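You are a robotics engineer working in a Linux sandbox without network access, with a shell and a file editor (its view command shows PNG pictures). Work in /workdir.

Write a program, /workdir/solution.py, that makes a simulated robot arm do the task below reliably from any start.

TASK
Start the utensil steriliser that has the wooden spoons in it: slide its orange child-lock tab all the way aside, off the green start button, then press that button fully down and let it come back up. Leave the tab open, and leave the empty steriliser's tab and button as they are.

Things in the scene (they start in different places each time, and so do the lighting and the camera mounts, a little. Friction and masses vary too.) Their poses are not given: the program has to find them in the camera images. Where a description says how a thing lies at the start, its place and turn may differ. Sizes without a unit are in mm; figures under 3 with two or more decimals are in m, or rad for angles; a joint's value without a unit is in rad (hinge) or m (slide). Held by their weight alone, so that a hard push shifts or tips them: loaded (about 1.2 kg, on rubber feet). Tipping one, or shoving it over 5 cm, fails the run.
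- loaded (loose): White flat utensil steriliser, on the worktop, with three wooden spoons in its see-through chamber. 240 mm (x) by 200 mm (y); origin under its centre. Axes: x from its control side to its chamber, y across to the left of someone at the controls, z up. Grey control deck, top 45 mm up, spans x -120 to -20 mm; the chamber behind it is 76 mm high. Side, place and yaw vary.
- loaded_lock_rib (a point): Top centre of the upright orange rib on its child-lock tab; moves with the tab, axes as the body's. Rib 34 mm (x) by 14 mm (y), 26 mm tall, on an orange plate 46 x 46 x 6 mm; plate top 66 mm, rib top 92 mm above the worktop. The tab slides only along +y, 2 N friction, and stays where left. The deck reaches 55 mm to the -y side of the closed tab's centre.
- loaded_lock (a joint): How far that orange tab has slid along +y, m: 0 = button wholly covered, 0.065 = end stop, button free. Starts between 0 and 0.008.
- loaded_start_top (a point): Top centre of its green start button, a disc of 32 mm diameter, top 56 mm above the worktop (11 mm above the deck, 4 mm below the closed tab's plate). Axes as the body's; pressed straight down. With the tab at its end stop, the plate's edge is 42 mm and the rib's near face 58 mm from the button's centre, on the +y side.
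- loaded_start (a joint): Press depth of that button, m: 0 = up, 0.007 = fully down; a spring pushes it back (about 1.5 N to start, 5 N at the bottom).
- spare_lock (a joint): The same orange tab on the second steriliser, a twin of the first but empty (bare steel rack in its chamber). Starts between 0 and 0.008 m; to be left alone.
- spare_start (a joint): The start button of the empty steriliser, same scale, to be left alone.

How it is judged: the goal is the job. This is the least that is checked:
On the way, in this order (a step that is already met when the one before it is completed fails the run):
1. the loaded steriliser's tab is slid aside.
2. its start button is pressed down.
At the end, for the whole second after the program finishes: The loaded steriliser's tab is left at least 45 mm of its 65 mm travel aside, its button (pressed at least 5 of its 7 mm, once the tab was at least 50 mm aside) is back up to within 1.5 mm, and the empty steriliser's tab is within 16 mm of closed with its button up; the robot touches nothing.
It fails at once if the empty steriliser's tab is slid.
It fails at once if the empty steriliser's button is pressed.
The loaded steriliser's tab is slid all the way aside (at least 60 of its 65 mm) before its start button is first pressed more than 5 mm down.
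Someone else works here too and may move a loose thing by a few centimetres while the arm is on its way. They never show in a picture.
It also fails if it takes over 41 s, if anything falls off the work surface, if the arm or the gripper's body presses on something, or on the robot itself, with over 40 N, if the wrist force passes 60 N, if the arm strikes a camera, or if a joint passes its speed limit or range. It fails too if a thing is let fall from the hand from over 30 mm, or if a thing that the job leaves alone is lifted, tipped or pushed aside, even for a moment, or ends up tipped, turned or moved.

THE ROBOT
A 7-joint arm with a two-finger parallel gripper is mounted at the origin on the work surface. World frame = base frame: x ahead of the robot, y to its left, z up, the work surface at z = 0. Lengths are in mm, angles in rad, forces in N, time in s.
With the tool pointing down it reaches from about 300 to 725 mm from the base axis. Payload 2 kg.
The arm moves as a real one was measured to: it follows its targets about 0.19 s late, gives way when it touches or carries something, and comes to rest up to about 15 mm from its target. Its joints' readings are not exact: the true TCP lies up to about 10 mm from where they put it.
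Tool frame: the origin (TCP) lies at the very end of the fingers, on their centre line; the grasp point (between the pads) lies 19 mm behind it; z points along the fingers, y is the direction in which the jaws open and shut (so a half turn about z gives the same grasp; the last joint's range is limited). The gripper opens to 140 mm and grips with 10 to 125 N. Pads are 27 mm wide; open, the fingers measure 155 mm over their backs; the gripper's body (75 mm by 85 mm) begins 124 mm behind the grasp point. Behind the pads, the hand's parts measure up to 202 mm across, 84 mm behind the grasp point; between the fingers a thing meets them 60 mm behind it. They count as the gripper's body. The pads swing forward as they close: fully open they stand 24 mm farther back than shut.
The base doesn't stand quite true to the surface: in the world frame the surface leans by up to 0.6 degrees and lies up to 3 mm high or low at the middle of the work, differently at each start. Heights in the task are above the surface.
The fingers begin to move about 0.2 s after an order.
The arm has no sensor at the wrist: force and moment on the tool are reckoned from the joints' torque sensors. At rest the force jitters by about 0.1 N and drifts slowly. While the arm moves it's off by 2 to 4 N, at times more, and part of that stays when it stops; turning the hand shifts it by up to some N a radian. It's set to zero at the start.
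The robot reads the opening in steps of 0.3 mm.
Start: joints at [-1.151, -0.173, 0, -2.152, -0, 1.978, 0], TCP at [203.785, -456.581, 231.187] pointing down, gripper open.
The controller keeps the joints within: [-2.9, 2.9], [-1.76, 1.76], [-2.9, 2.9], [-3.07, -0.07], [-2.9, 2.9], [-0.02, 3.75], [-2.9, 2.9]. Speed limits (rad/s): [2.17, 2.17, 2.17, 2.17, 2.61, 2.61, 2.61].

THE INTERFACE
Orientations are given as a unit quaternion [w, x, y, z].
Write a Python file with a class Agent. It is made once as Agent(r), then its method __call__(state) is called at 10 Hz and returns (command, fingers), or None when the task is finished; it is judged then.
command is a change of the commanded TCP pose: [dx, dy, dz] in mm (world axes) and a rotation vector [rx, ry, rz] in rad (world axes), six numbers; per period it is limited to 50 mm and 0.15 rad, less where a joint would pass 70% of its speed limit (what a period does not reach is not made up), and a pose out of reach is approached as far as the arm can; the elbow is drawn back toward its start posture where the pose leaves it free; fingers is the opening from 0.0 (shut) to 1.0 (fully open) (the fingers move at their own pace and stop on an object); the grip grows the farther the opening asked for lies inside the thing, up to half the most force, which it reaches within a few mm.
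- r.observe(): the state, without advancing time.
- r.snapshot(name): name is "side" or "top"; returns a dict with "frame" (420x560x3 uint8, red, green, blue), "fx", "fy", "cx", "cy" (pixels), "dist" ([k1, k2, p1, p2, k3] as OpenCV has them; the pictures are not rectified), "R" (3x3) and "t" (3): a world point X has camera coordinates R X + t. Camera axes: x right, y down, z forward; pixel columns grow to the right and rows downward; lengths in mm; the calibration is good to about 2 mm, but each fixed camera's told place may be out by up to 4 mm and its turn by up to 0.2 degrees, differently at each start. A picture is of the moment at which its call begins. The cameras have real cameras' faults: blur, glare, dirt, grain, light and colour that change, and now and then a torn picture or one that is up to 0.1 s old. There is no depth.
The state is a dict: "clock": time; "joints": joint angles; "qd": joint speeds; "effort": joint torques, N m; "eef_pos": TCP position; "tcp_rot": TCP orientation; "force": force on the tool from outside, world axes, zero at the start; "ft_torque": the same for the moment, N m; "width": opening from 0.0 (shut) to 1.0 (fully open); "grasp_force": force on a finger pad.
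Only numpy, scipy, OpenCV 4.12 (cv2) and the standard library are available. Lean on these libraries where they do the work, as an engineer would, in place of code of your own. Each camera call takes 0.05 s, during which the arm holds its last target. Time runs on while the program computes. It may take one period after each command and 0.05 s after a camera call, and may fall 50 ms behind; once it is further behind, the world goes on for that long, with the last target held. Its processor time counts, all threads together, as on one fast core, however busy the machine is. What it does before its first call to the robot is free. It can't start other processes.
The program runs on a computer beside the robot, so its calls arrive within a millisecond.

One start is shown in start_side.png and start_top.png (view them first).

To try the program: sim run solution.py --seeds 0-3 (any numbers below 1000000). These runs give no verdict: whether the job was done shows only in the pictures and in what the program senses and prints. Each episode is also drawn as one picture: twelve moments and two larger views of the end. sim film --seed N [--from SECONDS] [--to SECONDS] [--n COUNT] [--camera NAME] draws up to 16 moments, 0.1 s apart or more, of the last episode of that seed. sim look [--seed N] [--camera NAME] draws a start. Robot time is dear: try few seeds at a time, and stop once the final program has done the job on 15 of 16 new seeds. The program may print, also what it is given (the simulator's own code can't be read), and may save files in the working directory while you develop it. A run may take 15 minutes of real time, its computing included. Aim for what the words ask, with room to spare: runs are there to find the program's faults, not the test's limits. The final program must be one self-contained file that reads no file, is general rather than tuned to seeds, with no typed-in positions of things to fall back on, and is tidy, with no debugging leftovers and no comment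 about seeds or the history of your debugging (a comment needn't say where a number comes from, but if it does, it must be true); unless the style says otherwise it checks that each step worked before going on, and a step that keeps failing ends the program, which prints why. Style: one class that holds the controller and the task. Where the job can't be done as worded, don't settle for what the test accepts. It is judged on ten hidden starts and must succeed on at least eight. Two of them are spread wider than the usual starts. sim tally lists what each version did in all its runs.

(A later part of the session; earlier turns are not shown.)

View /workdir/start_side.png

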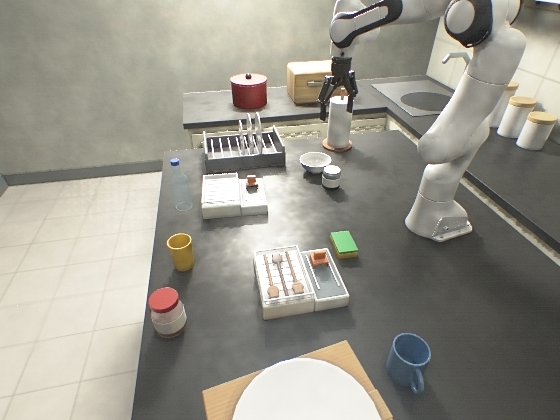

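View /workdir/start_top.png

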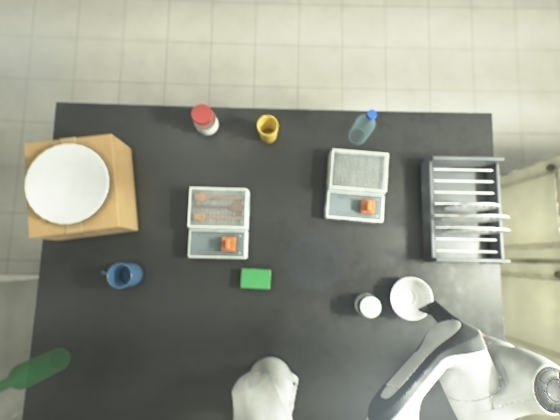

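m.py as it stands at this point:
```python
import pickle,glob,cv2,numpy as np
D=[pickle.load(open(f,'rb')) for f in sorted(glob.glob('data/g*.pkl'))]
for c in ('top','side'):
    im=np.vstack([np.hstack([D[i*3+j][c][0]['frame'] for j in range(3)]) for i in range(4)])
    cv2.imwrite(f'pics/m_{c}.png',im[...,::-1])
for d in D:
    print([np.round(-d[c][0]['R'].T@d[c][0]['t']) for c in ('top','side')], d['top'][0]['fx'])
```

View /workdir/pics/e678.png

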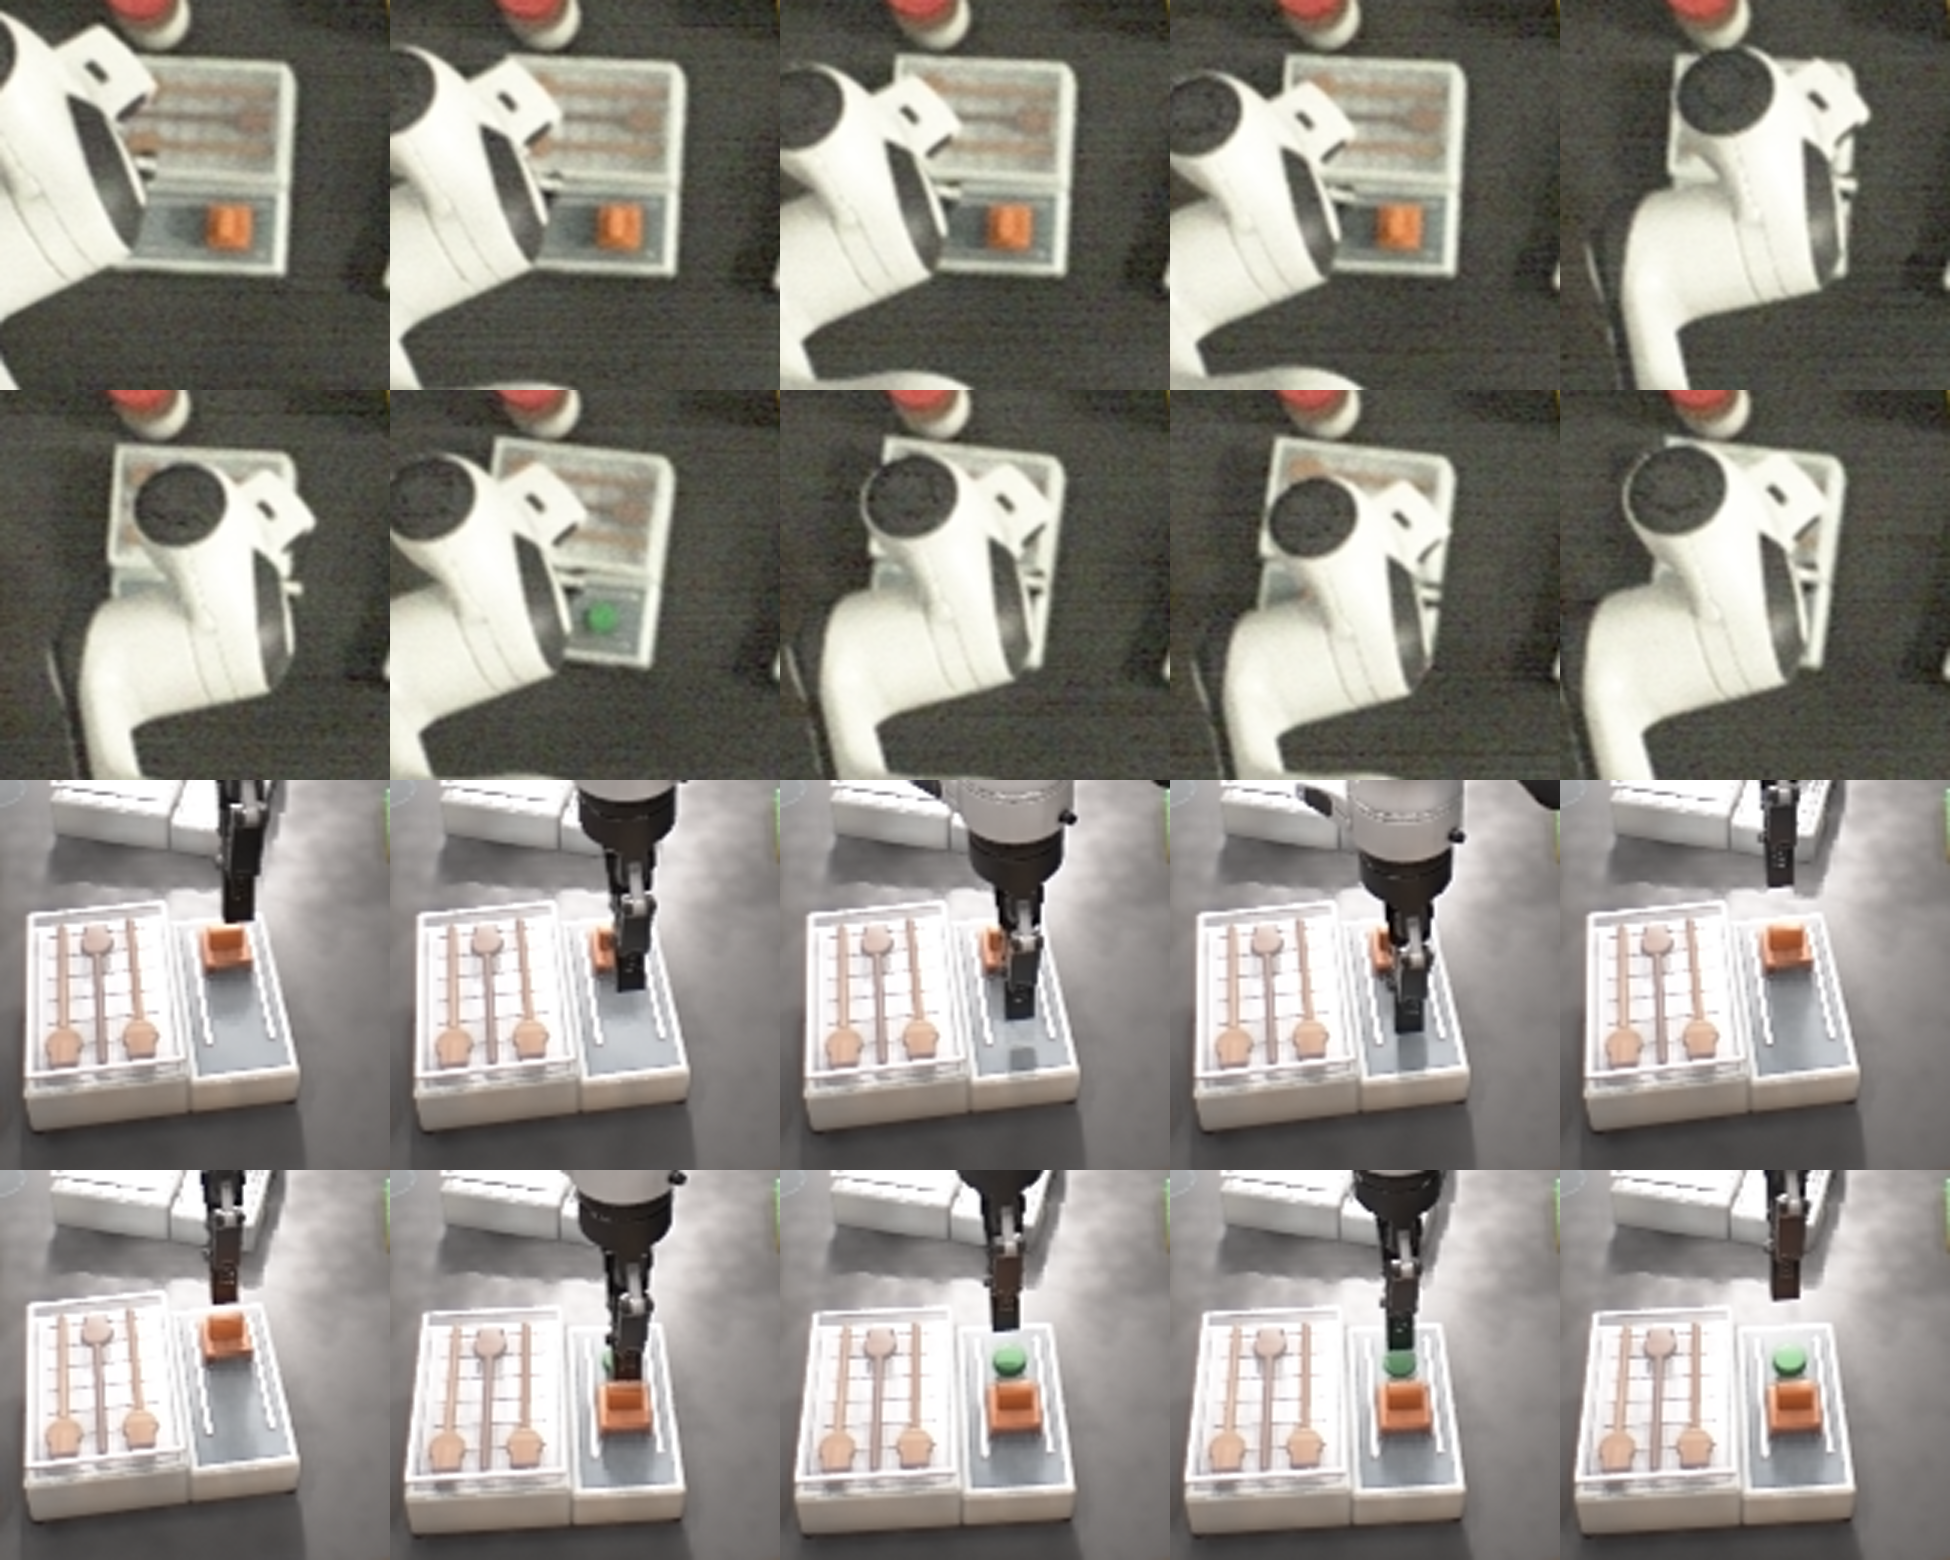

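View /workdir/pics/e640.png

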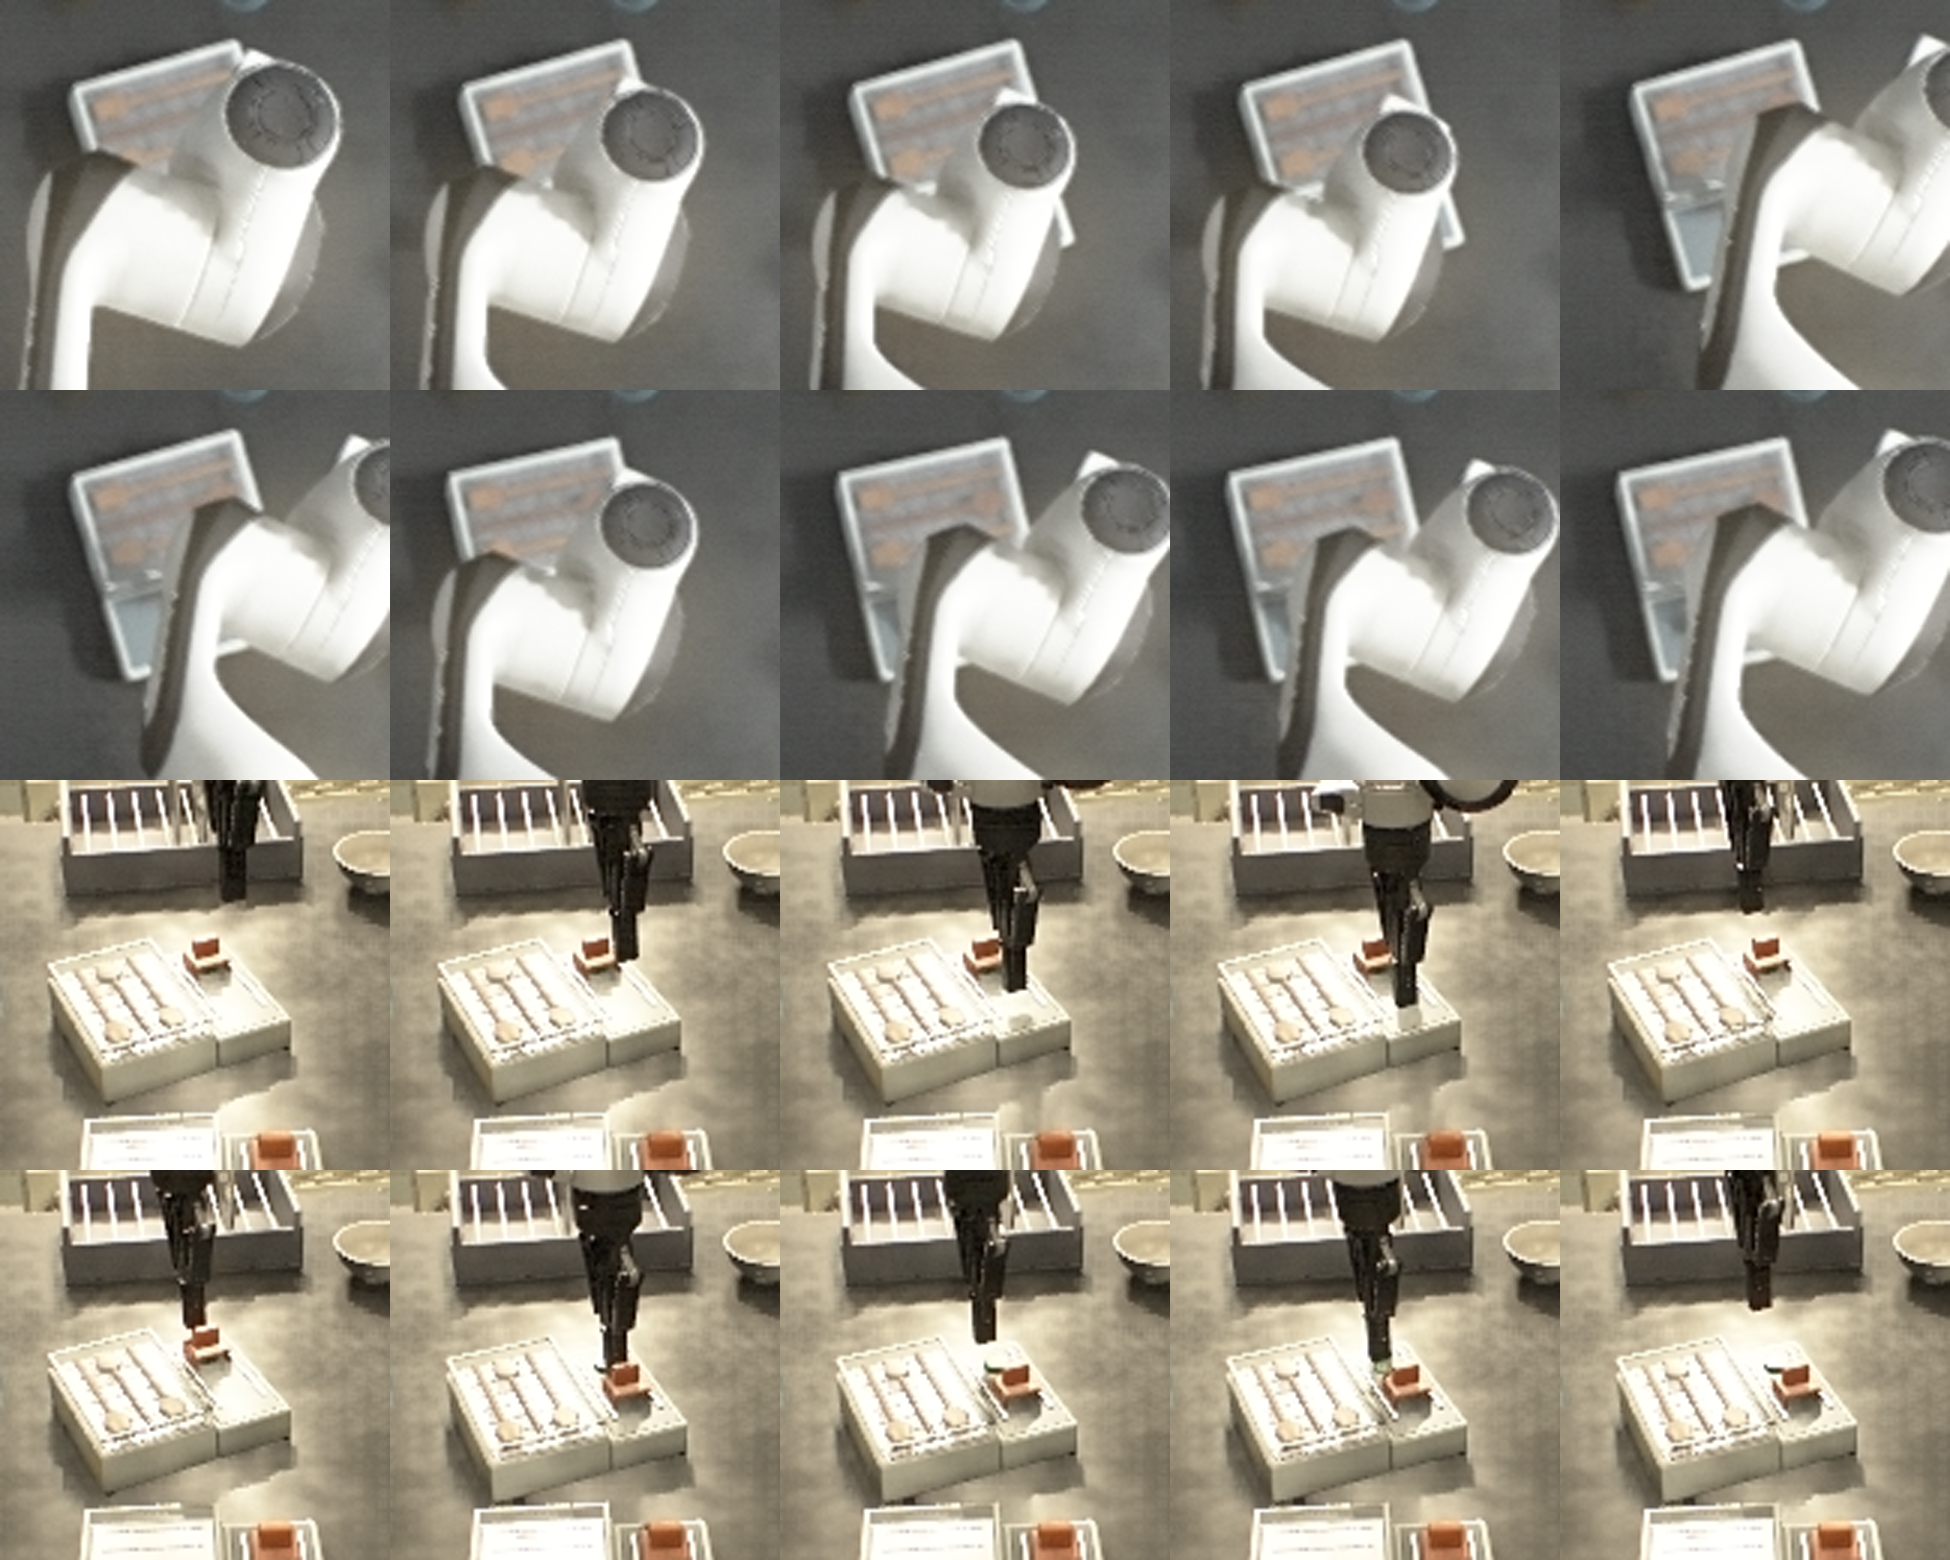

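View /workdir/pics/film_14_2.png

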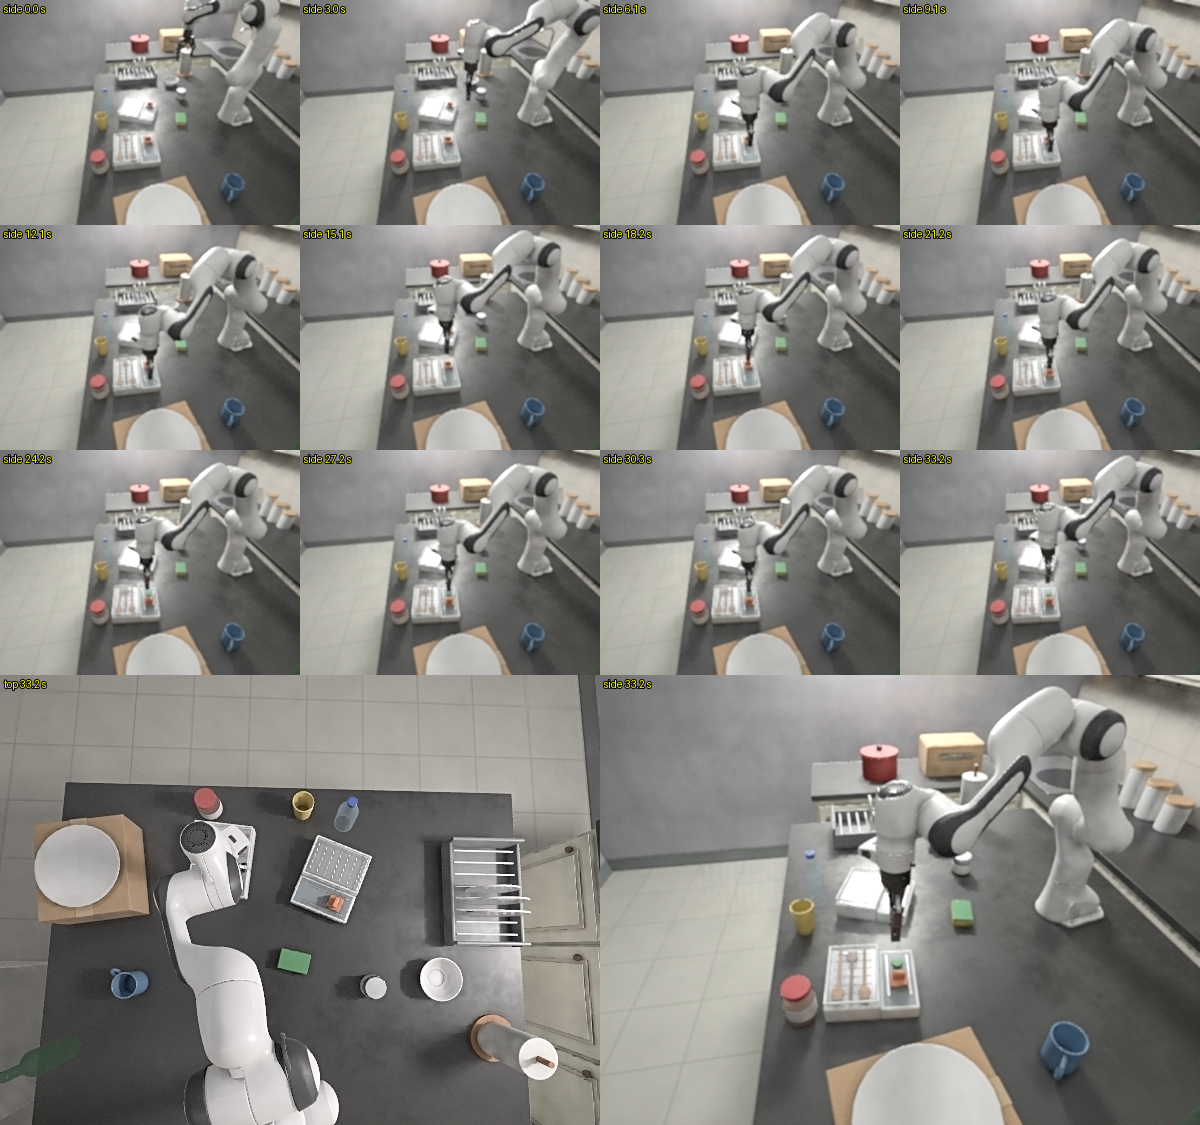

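```bash
cd /workdir; cat > solution.py <<'E'
"""Start the steriliser that holds the spoons: slide its child lock aside, press its button.

The sterilisers are found by fitting a box model to the top camera's picture, with the arm
drawn back out of the view. The shut fingers do the work and find each contact by feel.
Lengths are in mm. A pose is (x, y, yaw) of a steriliser's body frame in the world.
"""
import cv2
import numpy as np
from scipy.ndimage import map_coordinates
from scipy.optimize import minimize
from scipy.spatial.transform import Rotation

# The steriliser in its body frame. A box is (lowest corner, highest corner).
HOUSING = np.array([[[-119, -99, 3], [-20, 99, 44]],
                    [[-20, -99, 3], [119, 99, 54]],
                    [[-18, -97, 54], [117, 97, 76]]], float)
PANEL = np.array([[[-113, -92, 45], [-29, 92, 45]]], float)
BUTTON_X, BUTTON_Y = -72.0, -45.0
CLOSED_TAB = np.array([[[-23, -23, 58], [23, 23, 66]],
                       [[-17, -7, 66], [17, 7, 92]]]) + [BUTTON_X, BUTTON_Y, 0]
PLATE_TOP, RIB_TOP, BUTTON_TOP = 66.0, 92.0, 56.0
TAB_TRAVEL, BUTTON_TRAVEL = 65.0, 7.0

PUSH_OFFSET = 18.0      # TCP to the rib's centre while the shut fingers push it
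PUSH_HEIGHT = 78.0
HOVER_HEIGHT = 120.0
LOOKOUT_HEIGHT = 180.0
PLACE_ERROR = 14.0      # how far a contact may lie from where camera and joints put it
CELL = 5.0              # grid of the search for the sterilisers
PERIOD = 0.1
DEADLINE = 39.0
ATTEMPTS = 3
DOWN = np.array([0.0, 0.0, -1.0])


class Agent:
    """The task is a generator that yields one command per control period."""

    def __init__(self, r):
        self.robot = r
        self.state = None
        self.goal = None        # where the commands sent so far should bring the TCP
        self.attitude = None    # commanded tool orientation
        self.pose = None        # of the loaded steriliser
        self.slide = 0.0        # of its tab, as last seen
        self.tab_view = None    # the side camera's view of that tab at the last look
        self.height_error = 0.0  # TCP height as read, less its height above the worktop
        self.templates = [self.make_template(yaw) for yaw in np.radians(np.arange(-180, 180, 6))]
        self.script = self.run()

    def __call__(self, state):
        self.state = state
        command = next(self.script, None)
        return None if command is None else (command, 0.0)

    # ------------------------------------------------------------------ the task

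    def run(self):
        self.goal = np.array(self.state["eef_pos"], float)
        self.attitude = Rotation.from_quat(self.state["tcp_rot"], scalar_first=True)
        try:
            yield from self.persist(self.choose_steriliser)
            yield from self.look()
            yield from self.persist(self.open_lock, recover=self.look)
            yield from self.persist(self.press_button, recover=self.look)
            print(f"Done: button pressed and released, tab seen {self.slide:.0f} mm aside.")
        except (RuntimeError, TimeoutError) as failure:
            print(f"Giving up: {failure}")
            yield from self.rise()

    def persist(self, step, recover=None):
        """Run a step until it works; a step reports failure by raising RuntimeError."""
        for attempt in range(ATTEMPTS):
            try:
                if attempt and recover:
                    yield from recover()
                for command in step(attempt):
                    yield command
                    if self.state["clock"] > DEADLINE:
                        raise TimeoutError(f"out of time in {step.__name__}")
                return
            except RuntimeError as failure:
                print(f"{step.__name__}: {failure}")
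        raise RuntimeError(f"{step.__name__} failed {ATTEMPTS} times")

    def choose_steriliser(self, attempt):
        """Find both sterilisers and keep the one that shows wood in its chamber."""
        yield from self.wait(1)
        top, side = self.photograph("top", 5 + 4 * attempt), self.photograph("side", 3)
        found = self.search(top, (575, 0), (275, 525), self.templates, count=2)
        poses = [self.fit(top, pose)[0] for pose in found]
        wood = [self.wood_contrast(top, pose) + self.wood_contrast(side, pose) for pose in poses]
        if max(wood) < max(2 * min(wood), 2.0):
            raise RuntimeError("cannot tell which steriliser holds the spoons")
        self.pose = poses[np.argmax(wood)]

    def open_lock(self, attempt):
        """Take the height from the rib's top, push the rib to its stop, and look at the result."""
        rib_y = BUTTON_Y + self.slide
        yield from self.move(self.over_track(rib_y, HOVER_HEIGHT), settle=True)
        if attempt == 0:
            self.check_unmoved()
        yield from self.feel_height()
        start_y = rib_y - PUSH_OFFSET - PLACE_ERROR - 8
        yield from self.move(self.over_track(rib_y, RIB_TOP + 15))
        yield from self.move(self.over_track(start_y, RIB_TOP + 15))
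        yield from self.move(self.over_track(start_y, PUSH_HEIGHT), settle=True)
        yield from self.push_rib(self.over_track(rib_y - PUSH_OFFSET, PUSH_HEIGHT))
        yield from self.look()
        self.check_lock_open()

    def press_button(self, attempt):
        """Press the button to its bottom, let it up, and see that the tab has stayed open."""
        self.check_lock_open()
        yield from self.move(self.over_track(BUTTON_Y, RIB_TOP + 18), settle=True)
        if attempt == 0:
            self.check_unmoved()
        yield from self.move(self.over_track(BUTTON_Y, BUTTON_TOP + 14), settle=True)
        stroke = yield from self.push_down(self.over_track(BUTTON_Y, BUTTON_TOP))
        if not BUTTON_TRAVEL - 1.5 < stroke < BUTTON_TRAVEL + 3:
            raise RuntimeError(f"the button went down {stroke:.1f} mm")
        yield from self.look()
        self.check_lock_open()

    def look(self):
        """Draw the arm back toward its base and measure the steriliser and its tab afresh."""
        yield from self.rise()
        distance = np.hypot(*self.pose[:2])
        lookout = self.pose[:2] * max(340.0, distance - 290.0) / distance
        yield from self.move(np.append(lookout, LOOKOUT_HEIGHT), turn=True)
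        yield from self.wait(3)
        top = self.photograph("top", 5)
        near = [t for t in self.templates if np.cos(t[0] - self.pose[2]) > np.cos(0.5)]
        found = self.search(top, self.pose[:2], (90, 90), near, count=1)
        self.pose, self.slide = self.fit(top, found[0])
        self.tab_view = self.view_tab(40)

    def check_lock_open(self):
        if self.slide < TAB_TRAVEL - 4:
            raise RuntimeError(f"the tab is only {self.slide:.0f} mm aside")

    def check_unmoved(self):
        """The arm hides the tab from above, so the side camera tells if it has been moved."""
        match = cv2.matchTemplate(self.view_tab(120), self.tab_view, cv2.TM_CCOEFF_NORMED)
        shift = 2 * np.linalg.norm(np.array(cv2.minMaxLoc(match)[3]) - len(match) // 2)
        if shift > 10:
            raise RuntimeError(f"the steriliser seems to have been moved by {shift:.0f} mm")

    # ------------------------------------------------------------------ work by feel

    def feel_height(self):
        """Touch the tab from above, on its rib or, if that is missed, on its plate."""
        for command, depth, pace, load in self.creep(self.goal.copy(), DOWN, 18.0):
            if (pace < 0.3 and load > 3.5) or load > 12:
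                break
            if depth > HOVER_HEIGHT - PLATE_TOP + PLACE_ERROR:
                raise RuntimeError("the tab is not under the fingers")
            yield command
        errors = self.state["eef_pos"][2] - np.array([RIB_TOP, PLATE_TOP])
        error = min(errors, key=abs)
        if abs(error) > PLACE_ERROR + 3:
            raise RuntimeError("the fingers met something that is not the tab")
        self.height_error = error

    def push_rib(self, contact):
        """Push the tab to its end stop, starting short of the expected point of contact.

        The whole steriliser skids under little more force than the tab needs, so force does
        not mark the stop. The arm falters briefly on meeting the rib and again at the stop:
        the first tells where to expect the second.
        """
        direction = self.to_world([0, 0, self.pose[2]], [0, 1, 0])
        remaining = TAB_TRAVEL - self.slide
        slowest, met = 0.6, None
        for command, along, pace, load in self.creep(contact, direction, 18.0):
            if abs(along) < PLACE_ERROR and pace < slowest:
                slowest, met = pace, along
            past_stop = along - remaining - (PLACE_ERROR / 2 if met is None else met)
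            if (past_stop > -3 and pace < 0.7) or past_stop > 4 or load > 9:
                break
            yield command
        yield from self.move(self.state["eef_pos"] - 10 * direction, duration=PERIOD)
        yield from self.wait(2)

    def push_down(self, top):
        """Press until the arm stands still against a firm force; return the stroke felt."""
        met = None
        for command, depth, pace, load in self.creep(top, DOWN, 12.0):
            if met is None and depth > -5 and pace < 0.5:
                met = depth
            if (pace < 0.2 and load > 9) or load > 16 or depth > BUTTON_TRAVEL + 8:
                break
            yield command
        yield from self.wait(2)
        yield from self.move(top - 10 * DOWN, duration=0.6)
        return 0.0 if met is None else depth - met

    # ------------------------------------------------------------------ motion

    def creep(self, anchor, direction, speed):
        """Follow the line through anchor at a steady speed, for as long as the caller likes.

        Gives the next command, the distance past anchor, the share of the speed that the arm
        achieved in the last period, and the force against the motion. A command counts as
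        sent once the next one is asked for.
        """
        rest_force = np.array(self.state["force"])
        before = (self.state["eef_pos"] - anchor) @ direction
        step = speed * PERIOD * direction
        while True:
            offset = self.state["eef_pos"] - anchor
            along = offset @ direction
            stray = offset - along * direction
            steer = -0.15 * (stray - np.clip(stray, -1.0, 1.0))
            load = (rest_force - self.state["force"]) @ direction
            yield np.r_[step + steer, 0, 0, 0], along, (along - before) / (speed * PERIOD), load
            self.goal = self.goal + step
            before = along

    def move(self, goal, duration=None, turn=False, settle=False):
        """Move smoothly on an arc about the base; turn lines the jaws up with the tab's track."""
        start, end = (np.array([np.hypot(*p[:2]), np.arctan2(p[1], p[0]), p[2]])
                      for p in (self.goal, goal))
        spin = np.zeros(3)
        if turn:
            yaw = end[1] + (self.pose[2] - end[1] + np.pi / 2) % np.pi - np.pi / 2
            attitude = Rotation.from_euler("xz", [np.pi, yaw])
            spin = (attitude * self.attitude.inv()).as_rotvec()
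            self.attitude = attitude
        if duration is None:
            duration = max(0.095 * np.sqrt(np.linalg.norm(goal - self.goal)),
                           1.3 * abs(end[1] - start[1]), 1.3 * np.linalg.norm(spin), PERIOD)
        time = np.linspace(0, 1, round(duration / PERIOD) + 1)
        shares = time ** 2 * (3 - 2 * time)
        for share, gain in zip(shares[1:], np.diff(shares)):
            radius, bearing, height = start + share * (end - start)
            point = np.array([radius * np.cos(bearing), radius * np.sin(bearing), height])
            step, self.goal = point - self.goal, point
            yield np.r_[step, gain * spin]
        if settle:
            yield from self.settle()

    def settle(self):
        """Let the arm catch up, then work off the error that friction leaves."""
        yield from self.wait(4)
        for _ in range(8):
            error = self.goal - self.state["eef_pos"]
            if np.linalg.norm(error) < 3:
                break
            yield np.r_[np.clip(0.2 * error, -2, 2), 0, 0, 0]

    def rise(self):
        height = HOVER_HEIGHT + self.height_error
        if self.goal[2] < height:
            yield from self.move(np.append(self.goal[:2], height))

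    @staticmethod
    def wait(periods):
        for _ in range(periods):
            yield np.zeros(6)

    def over_track(self, y, height):
        """TCP position over the line along which the tab slides."""
        return self.to_world(self.pose, [BUTTON_X, y, height + self.height_error])

    # ------------------------------------------------------------------ vision

    def photograph(self, name, count):
        """Median of a few frames, as maps of brightness and of orangeness."""
        shots = [self.robot.snapshot(name) for _ in range(count)]
        frame = np.median([shot["frame"] for shot in shots], axis=0).astype(np.float32)
        frame = cv2.GaussianBlur(frame, (0, 0), 0.7)
        view = shots[0]
        return {"bright": frame.mean(axis=2), "orange": frame[..., 0] - frame[..., 2],
                "eye": -view["R"].T @ view["t"],
                "lens": (cv2.Rodrigues(view["R"])[0], view["t"],
                         np.array([[view["fx"], 0, view["cx"]], [0, view["fy"], view["cy"]],
                                   [0, 0, 1]]), np.array(view["dist"]))}

    @staticmethod
    def sample(view, channel, points):
        """A picture's values at an array of world points."""
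        pixels = cv2.projectPoints(points.reshape(-1, 3), *view["lens"])[0][:, 0]
        values = map_coordinates(view[channel], pixels.T[::-1], order=1, mode="nearest")
        return values.reshape(points.shape[:-1])

    @staticmethod
    def to_world(pose, points):
        cos, sin = np.cos(pose[2]), np.sin(pose[2])
        turn = np.array([[cos, sin, 0], [-sin, cos, 0], [0, 0, 1]])
        return np.asarray(points, float) @ turn + [pose[0], pose[1], 0]

    @staticmethod
    def plane(centre, reach, height, cell):
        """A level grid of points, reaching the given distances in x and y from its centre."""
        axes = [c + np.arange(-r, r + cell / 2, cell) for c, r in zip(centre, reach)]
        x, y = np.meshgrid(*axes, indexing="ij")
        return np.dstack([x, y, np.full(x.shape, float(height))])

    def make_template(self, yaw):
        """A steriliser from above, with its tab anywhere on the track: yaw, (image, mask) pairs."""
        x, y, _ = self.to_world([0, 0, -yaw], self.plane((0, 0), (170, 170), 0, CELL)).transpose(2, 0, 1)

        def patch(x0, y0, half_x, half_y):
            return np.float32((abs(x - x0) < half_x) & (abs(y - y0) < half_y))

        bright = patch(0, 0, 122, 102) - 0.5 * patch(-71, 0, 42, 92) - 0.2 * patch(50, 0, 60, 90)
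        orange = patch(BUTTON_X, BUTTON_Y + TAB_TRAVEL / 2, 25, 25 + TAB_TRAVEL / 2)
        return yaw, (bright, patch(0, 0, 145, 125)), (orange, patch(-71, 0, 50, 100))

    def search(self, view, centre, reach, templates, count):
        """Rough poses of the best matching sterilisers within reach of a place."""
        grid = self.plane(centre, np.add(reach, 170), 60, CELL)
        maps = [self.sample(view, channel, grid) for channel in ("bright", "orange")]
        scores = np.nan_to_num([
            sum(cv2.matchTemplate(image, shape, cv2.TM_CCOEFF_NORMED, mask=mask)
                for image, (shape, mask) in zip(maps, template[1:]))
            for template in templates], posinf=0, neginf=0)
        places = self.plane(centre, reach, 0, CELL)[..., :2]
        poses = []
        for _ in range(count):
            turn, row, column = np.unravel_index(scores.argmax(), scores.shape)
            if scores[turn, row, column] < 0.9:
                raise RuntimeError("a steriliser is not to be seen")
            poses.append(np.append(places[row, column], templates[turn][0]))
            scores[:, np.linalg.norm(places - places[row, column], axis=2) < 190] = 0
        return poses

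    def fit(self, view, pose):
        """Refine a pose on the edges of housing and panel; return it and the tab's slide."""
        eye = self.to_world([0, 0, -pose[2]], view["eye"] - [pose[0], pose[1], 0])
        rim, outward = self.outline(eye, HOUSING, 6)
        border, off_panel = self.outline(eye, PANEL, 6)
        seen = ~self.blocked(eye, border + 3 * off_panel, HOUSING[1:])
        points, darker = np.vstack([rim, border[seen]]), np.vstack([outward, -off_panel[seen]])
        scale = np.array([1, 1, 1 / 150])
        for width in (6, 3):
            def cost(change):
                return -self.edge_score(view, "bright", pose + change * scale, points, width * darker)
            simplex = np.vstack([np.zeros(3), width * np.eye(3)])
            best = minimize(cost, np.zeros(3), method="Nelder-Mead",
                            options={"initial_simplex": simplex, "xatol": 0.2, "fatol": 0.01})
            pose = pose + best.x * scale
        points, outward = self.outline(eye, CLOSED_TAB, 3)
        slides = np.arange(-5, TAB_TRAVEL + 8, 0.5)
        scores = [self.edge_score(view, "orange", pose, points + [0, slide, 0], 4 * outward)
                  for slide in slides]
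        return pose, float(np.clip(slides[np.argmax(scores)], 0, TAB_TRAVEL))

    def edge_score(self, view, channel, pose, points, darker):
        """How well the picture falls off, in the given directions, across points of the model."""
        high, low = self.sample(view, channel, self.to_world(pose, [points - darker, points + darker]))
        return np.arcsinh((high - low) / 15).mean()

    def outline(self, eye, boxes, spacing):
        """Points on the silhouette of a set of boxes, and unit vectors that lead out of it."""
        points, normals = [], []
        for box in boxes:
            for axis in range(3):
                across = [(axis + 1) % 3, (axis + 2) % 3]
                for ends in np.ndindex(2, 2):
                    corner = box[ends, across]
                    facing = (eye[across] - corner) * (2 * np.array(ends) - 1) > 0
                    if facing[0] == facing[1]:
                        continue
                    stations = np.arange(box[0, axis] + spacing / 2, box[1, axis], spacing)
                    edge = np.zeros((len(stations), 3))
                    edge[:, axis], edge[:, across] = stations, corner
                    normal = np.cross(np.eye(3)[axis], edge - eye)
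                    normal *= np.sum((edge - box.mean(axis=0)) * normal, axis=1, keepdims=True)
                    points.append(edge)
                    normals.append(normal / np.linalg.norm(normal, axis=1, keepdims=True))
        points, normals = np.vstack(points), np.vstack(normals)
        outer = ~self.blocked(eye, points + 2 * normals, boxes)
        return points[outer], normals[outer]

    @staticmethod
    def blocked(eye, points, boxes):
        """Which of the rays from the eye through the points meet a box."""
        crossings = (boxes[:, :, None] - eye) / (points - eye)
        return (crossings.min(axis=1).max(axis=2) < crossings.max(axis=1).min(axis=2)).any(axis=0)

    def wood_contrast(self, view, pose):
        """Strength of spoon-sized warm patches in the chamber; bare steel has next to none."""
        chamber = self.to_world(pose, self.plane((50, 0), (48, 78), 55, 3))
        orange = self.sample(view, "orange", chamber)
        return float(np.std(cv2.GaussianBlur(orange, (0, 0), 1.5) - cv2.GaussianBlur(orange, (0, 0), 7)))

    def view_tab(self, reach):
        """The side camera's view of the place where the tab was last seen, in 2 mm cells."""
        area = self.plane((BUTTON_X, BUTTON_Y + self.slide), (reach, reach), PLATE_TOP + 6, 2)
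        return self.sample(self.photograph("side", 3), "orange", self.to_world(self.pose, area))
E
cat > off.py <<'E'
import pickle,glob,numpy as np,time,sys
from solution import *
import solution
np.set_printoptions(suppress=True,linewidth=200,precision=1)
class R:
    def __init__(s,d): s.d=d;s.i=0
    def snapshot(s,n): s.i+=1;return s.d[n][s.i%len(s.d[n])]
if __name__=='__main__':
 for f in sorted(glob.glob('data/g*.pkl')):
    d=pickle.load(open(f,'rb'));a=Agent(R(d))
    t0=time.process_time();top,side=a.photograph('top',3),a.photograph('side',3);t1=time.process_time()
    found=a.search(top,(575,0),(275,525),a.templates,2);t2=time.process_time()
    for p in found:
        q,s=a.fit(top,p);print(q*[1,1,57.3],s,round(a.wood_contrast(top,q),1),round(a.wood_contrast(side,q),1),end=' | ')
    print(np.round([t1-t0,t2-t1,time.process_time()-t2],2).tolist())
E
sed 's/            if scores\[turn, row, column\] < 0.9:/            print(round(float(scores.max()),2),end=" ")\n&/' solution.py > /tmp/solution.py; cp off.py /tmp/; python3 /tmp/off.py
```

```text
1.42 1.35 [638.4 158.5  -5. ] 3.5 0.2 1.9 | [ 640.5 -183.3   16.9] 1.0 7.0 7.6 | [0.07, 1.14, 0.1]
1.41 1.37 [679.7 213.   -1.5] 5.0 7.5 9.9 | [ 620.7 -138.9  -21.4] 4.5 0.7 0.0 | [0.07, 1.02, 0.08]
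1.44 1.3 [ 611.2 -143.3    1.4] 6.5 0.3 0.4 | [648.5 144.8 -27.9] 7.0 6.1 9.6 | [0.05, 1.04, 0.08]
1.39 1.37 [685.2 272.6  -4.8] 5.5 0.2 0.8 | [ 665.4 -191.    10.9] 0.0 2.9 3.2 | [0.06, 0.94, 0.08]
1.41 1.32 [ 543.4 -233.1  -22.9] 7.5 0.6 0.4 | [587.2 259.9   1.7] 4.5 7.8 12.8 | [0.06, 1.05, 0.09]
1.4 1.32 [ 614.  -103.5  -19.9] 1.0 0.5 0.6 | [550.7 273.5 -14.5] 1.0 8.1 10.4 | [0.06, 1.02, 0.09]
1.4 1.35 [680.7 158.9   5.6] 2.0 0.4 0.2 | [ 502.  -223.2   -1.9] 4.0 6.6 2.8 | [0.05, 0.99, 0.08]
1.42 1.26 [687.8 233.8  -6.8] 5.0 0.8 0.6 | [ 491.9 -268.4   -1.8] 9.5 6.3 2.6 | [0.06, 1.07, 0.1]
1.42 1.32 [ 538.  -117.9   11.9] 1.5 0.2 0.4 | [587.4 324.8   7.8] 3.5 6.9 9.6 | [0.07, 0.96, 0.06]
1.41 1.38 [552.1 289.4  40.5] 5.0 0.6 0.7 | [ 603.9 -130.3   25.8] 5.5 5.3 5.2 | [0.05, 0.89, 0.06]
1.4 1.4 [647.1 161.1 -11.7] 7.0 8.6 4.8 | [ 577.4 -221.    -2.6] 7.5 0.2 0.1 | [0.05, 0.97, 0.09]
1.36 1.05 [550.7 305.5  -0.7] 7.5 4.6 11.8 | [ 523.4 -276.5  -42. ] 5.0 0.1 0.0 | [0.05, 0.98, 0.08]
```

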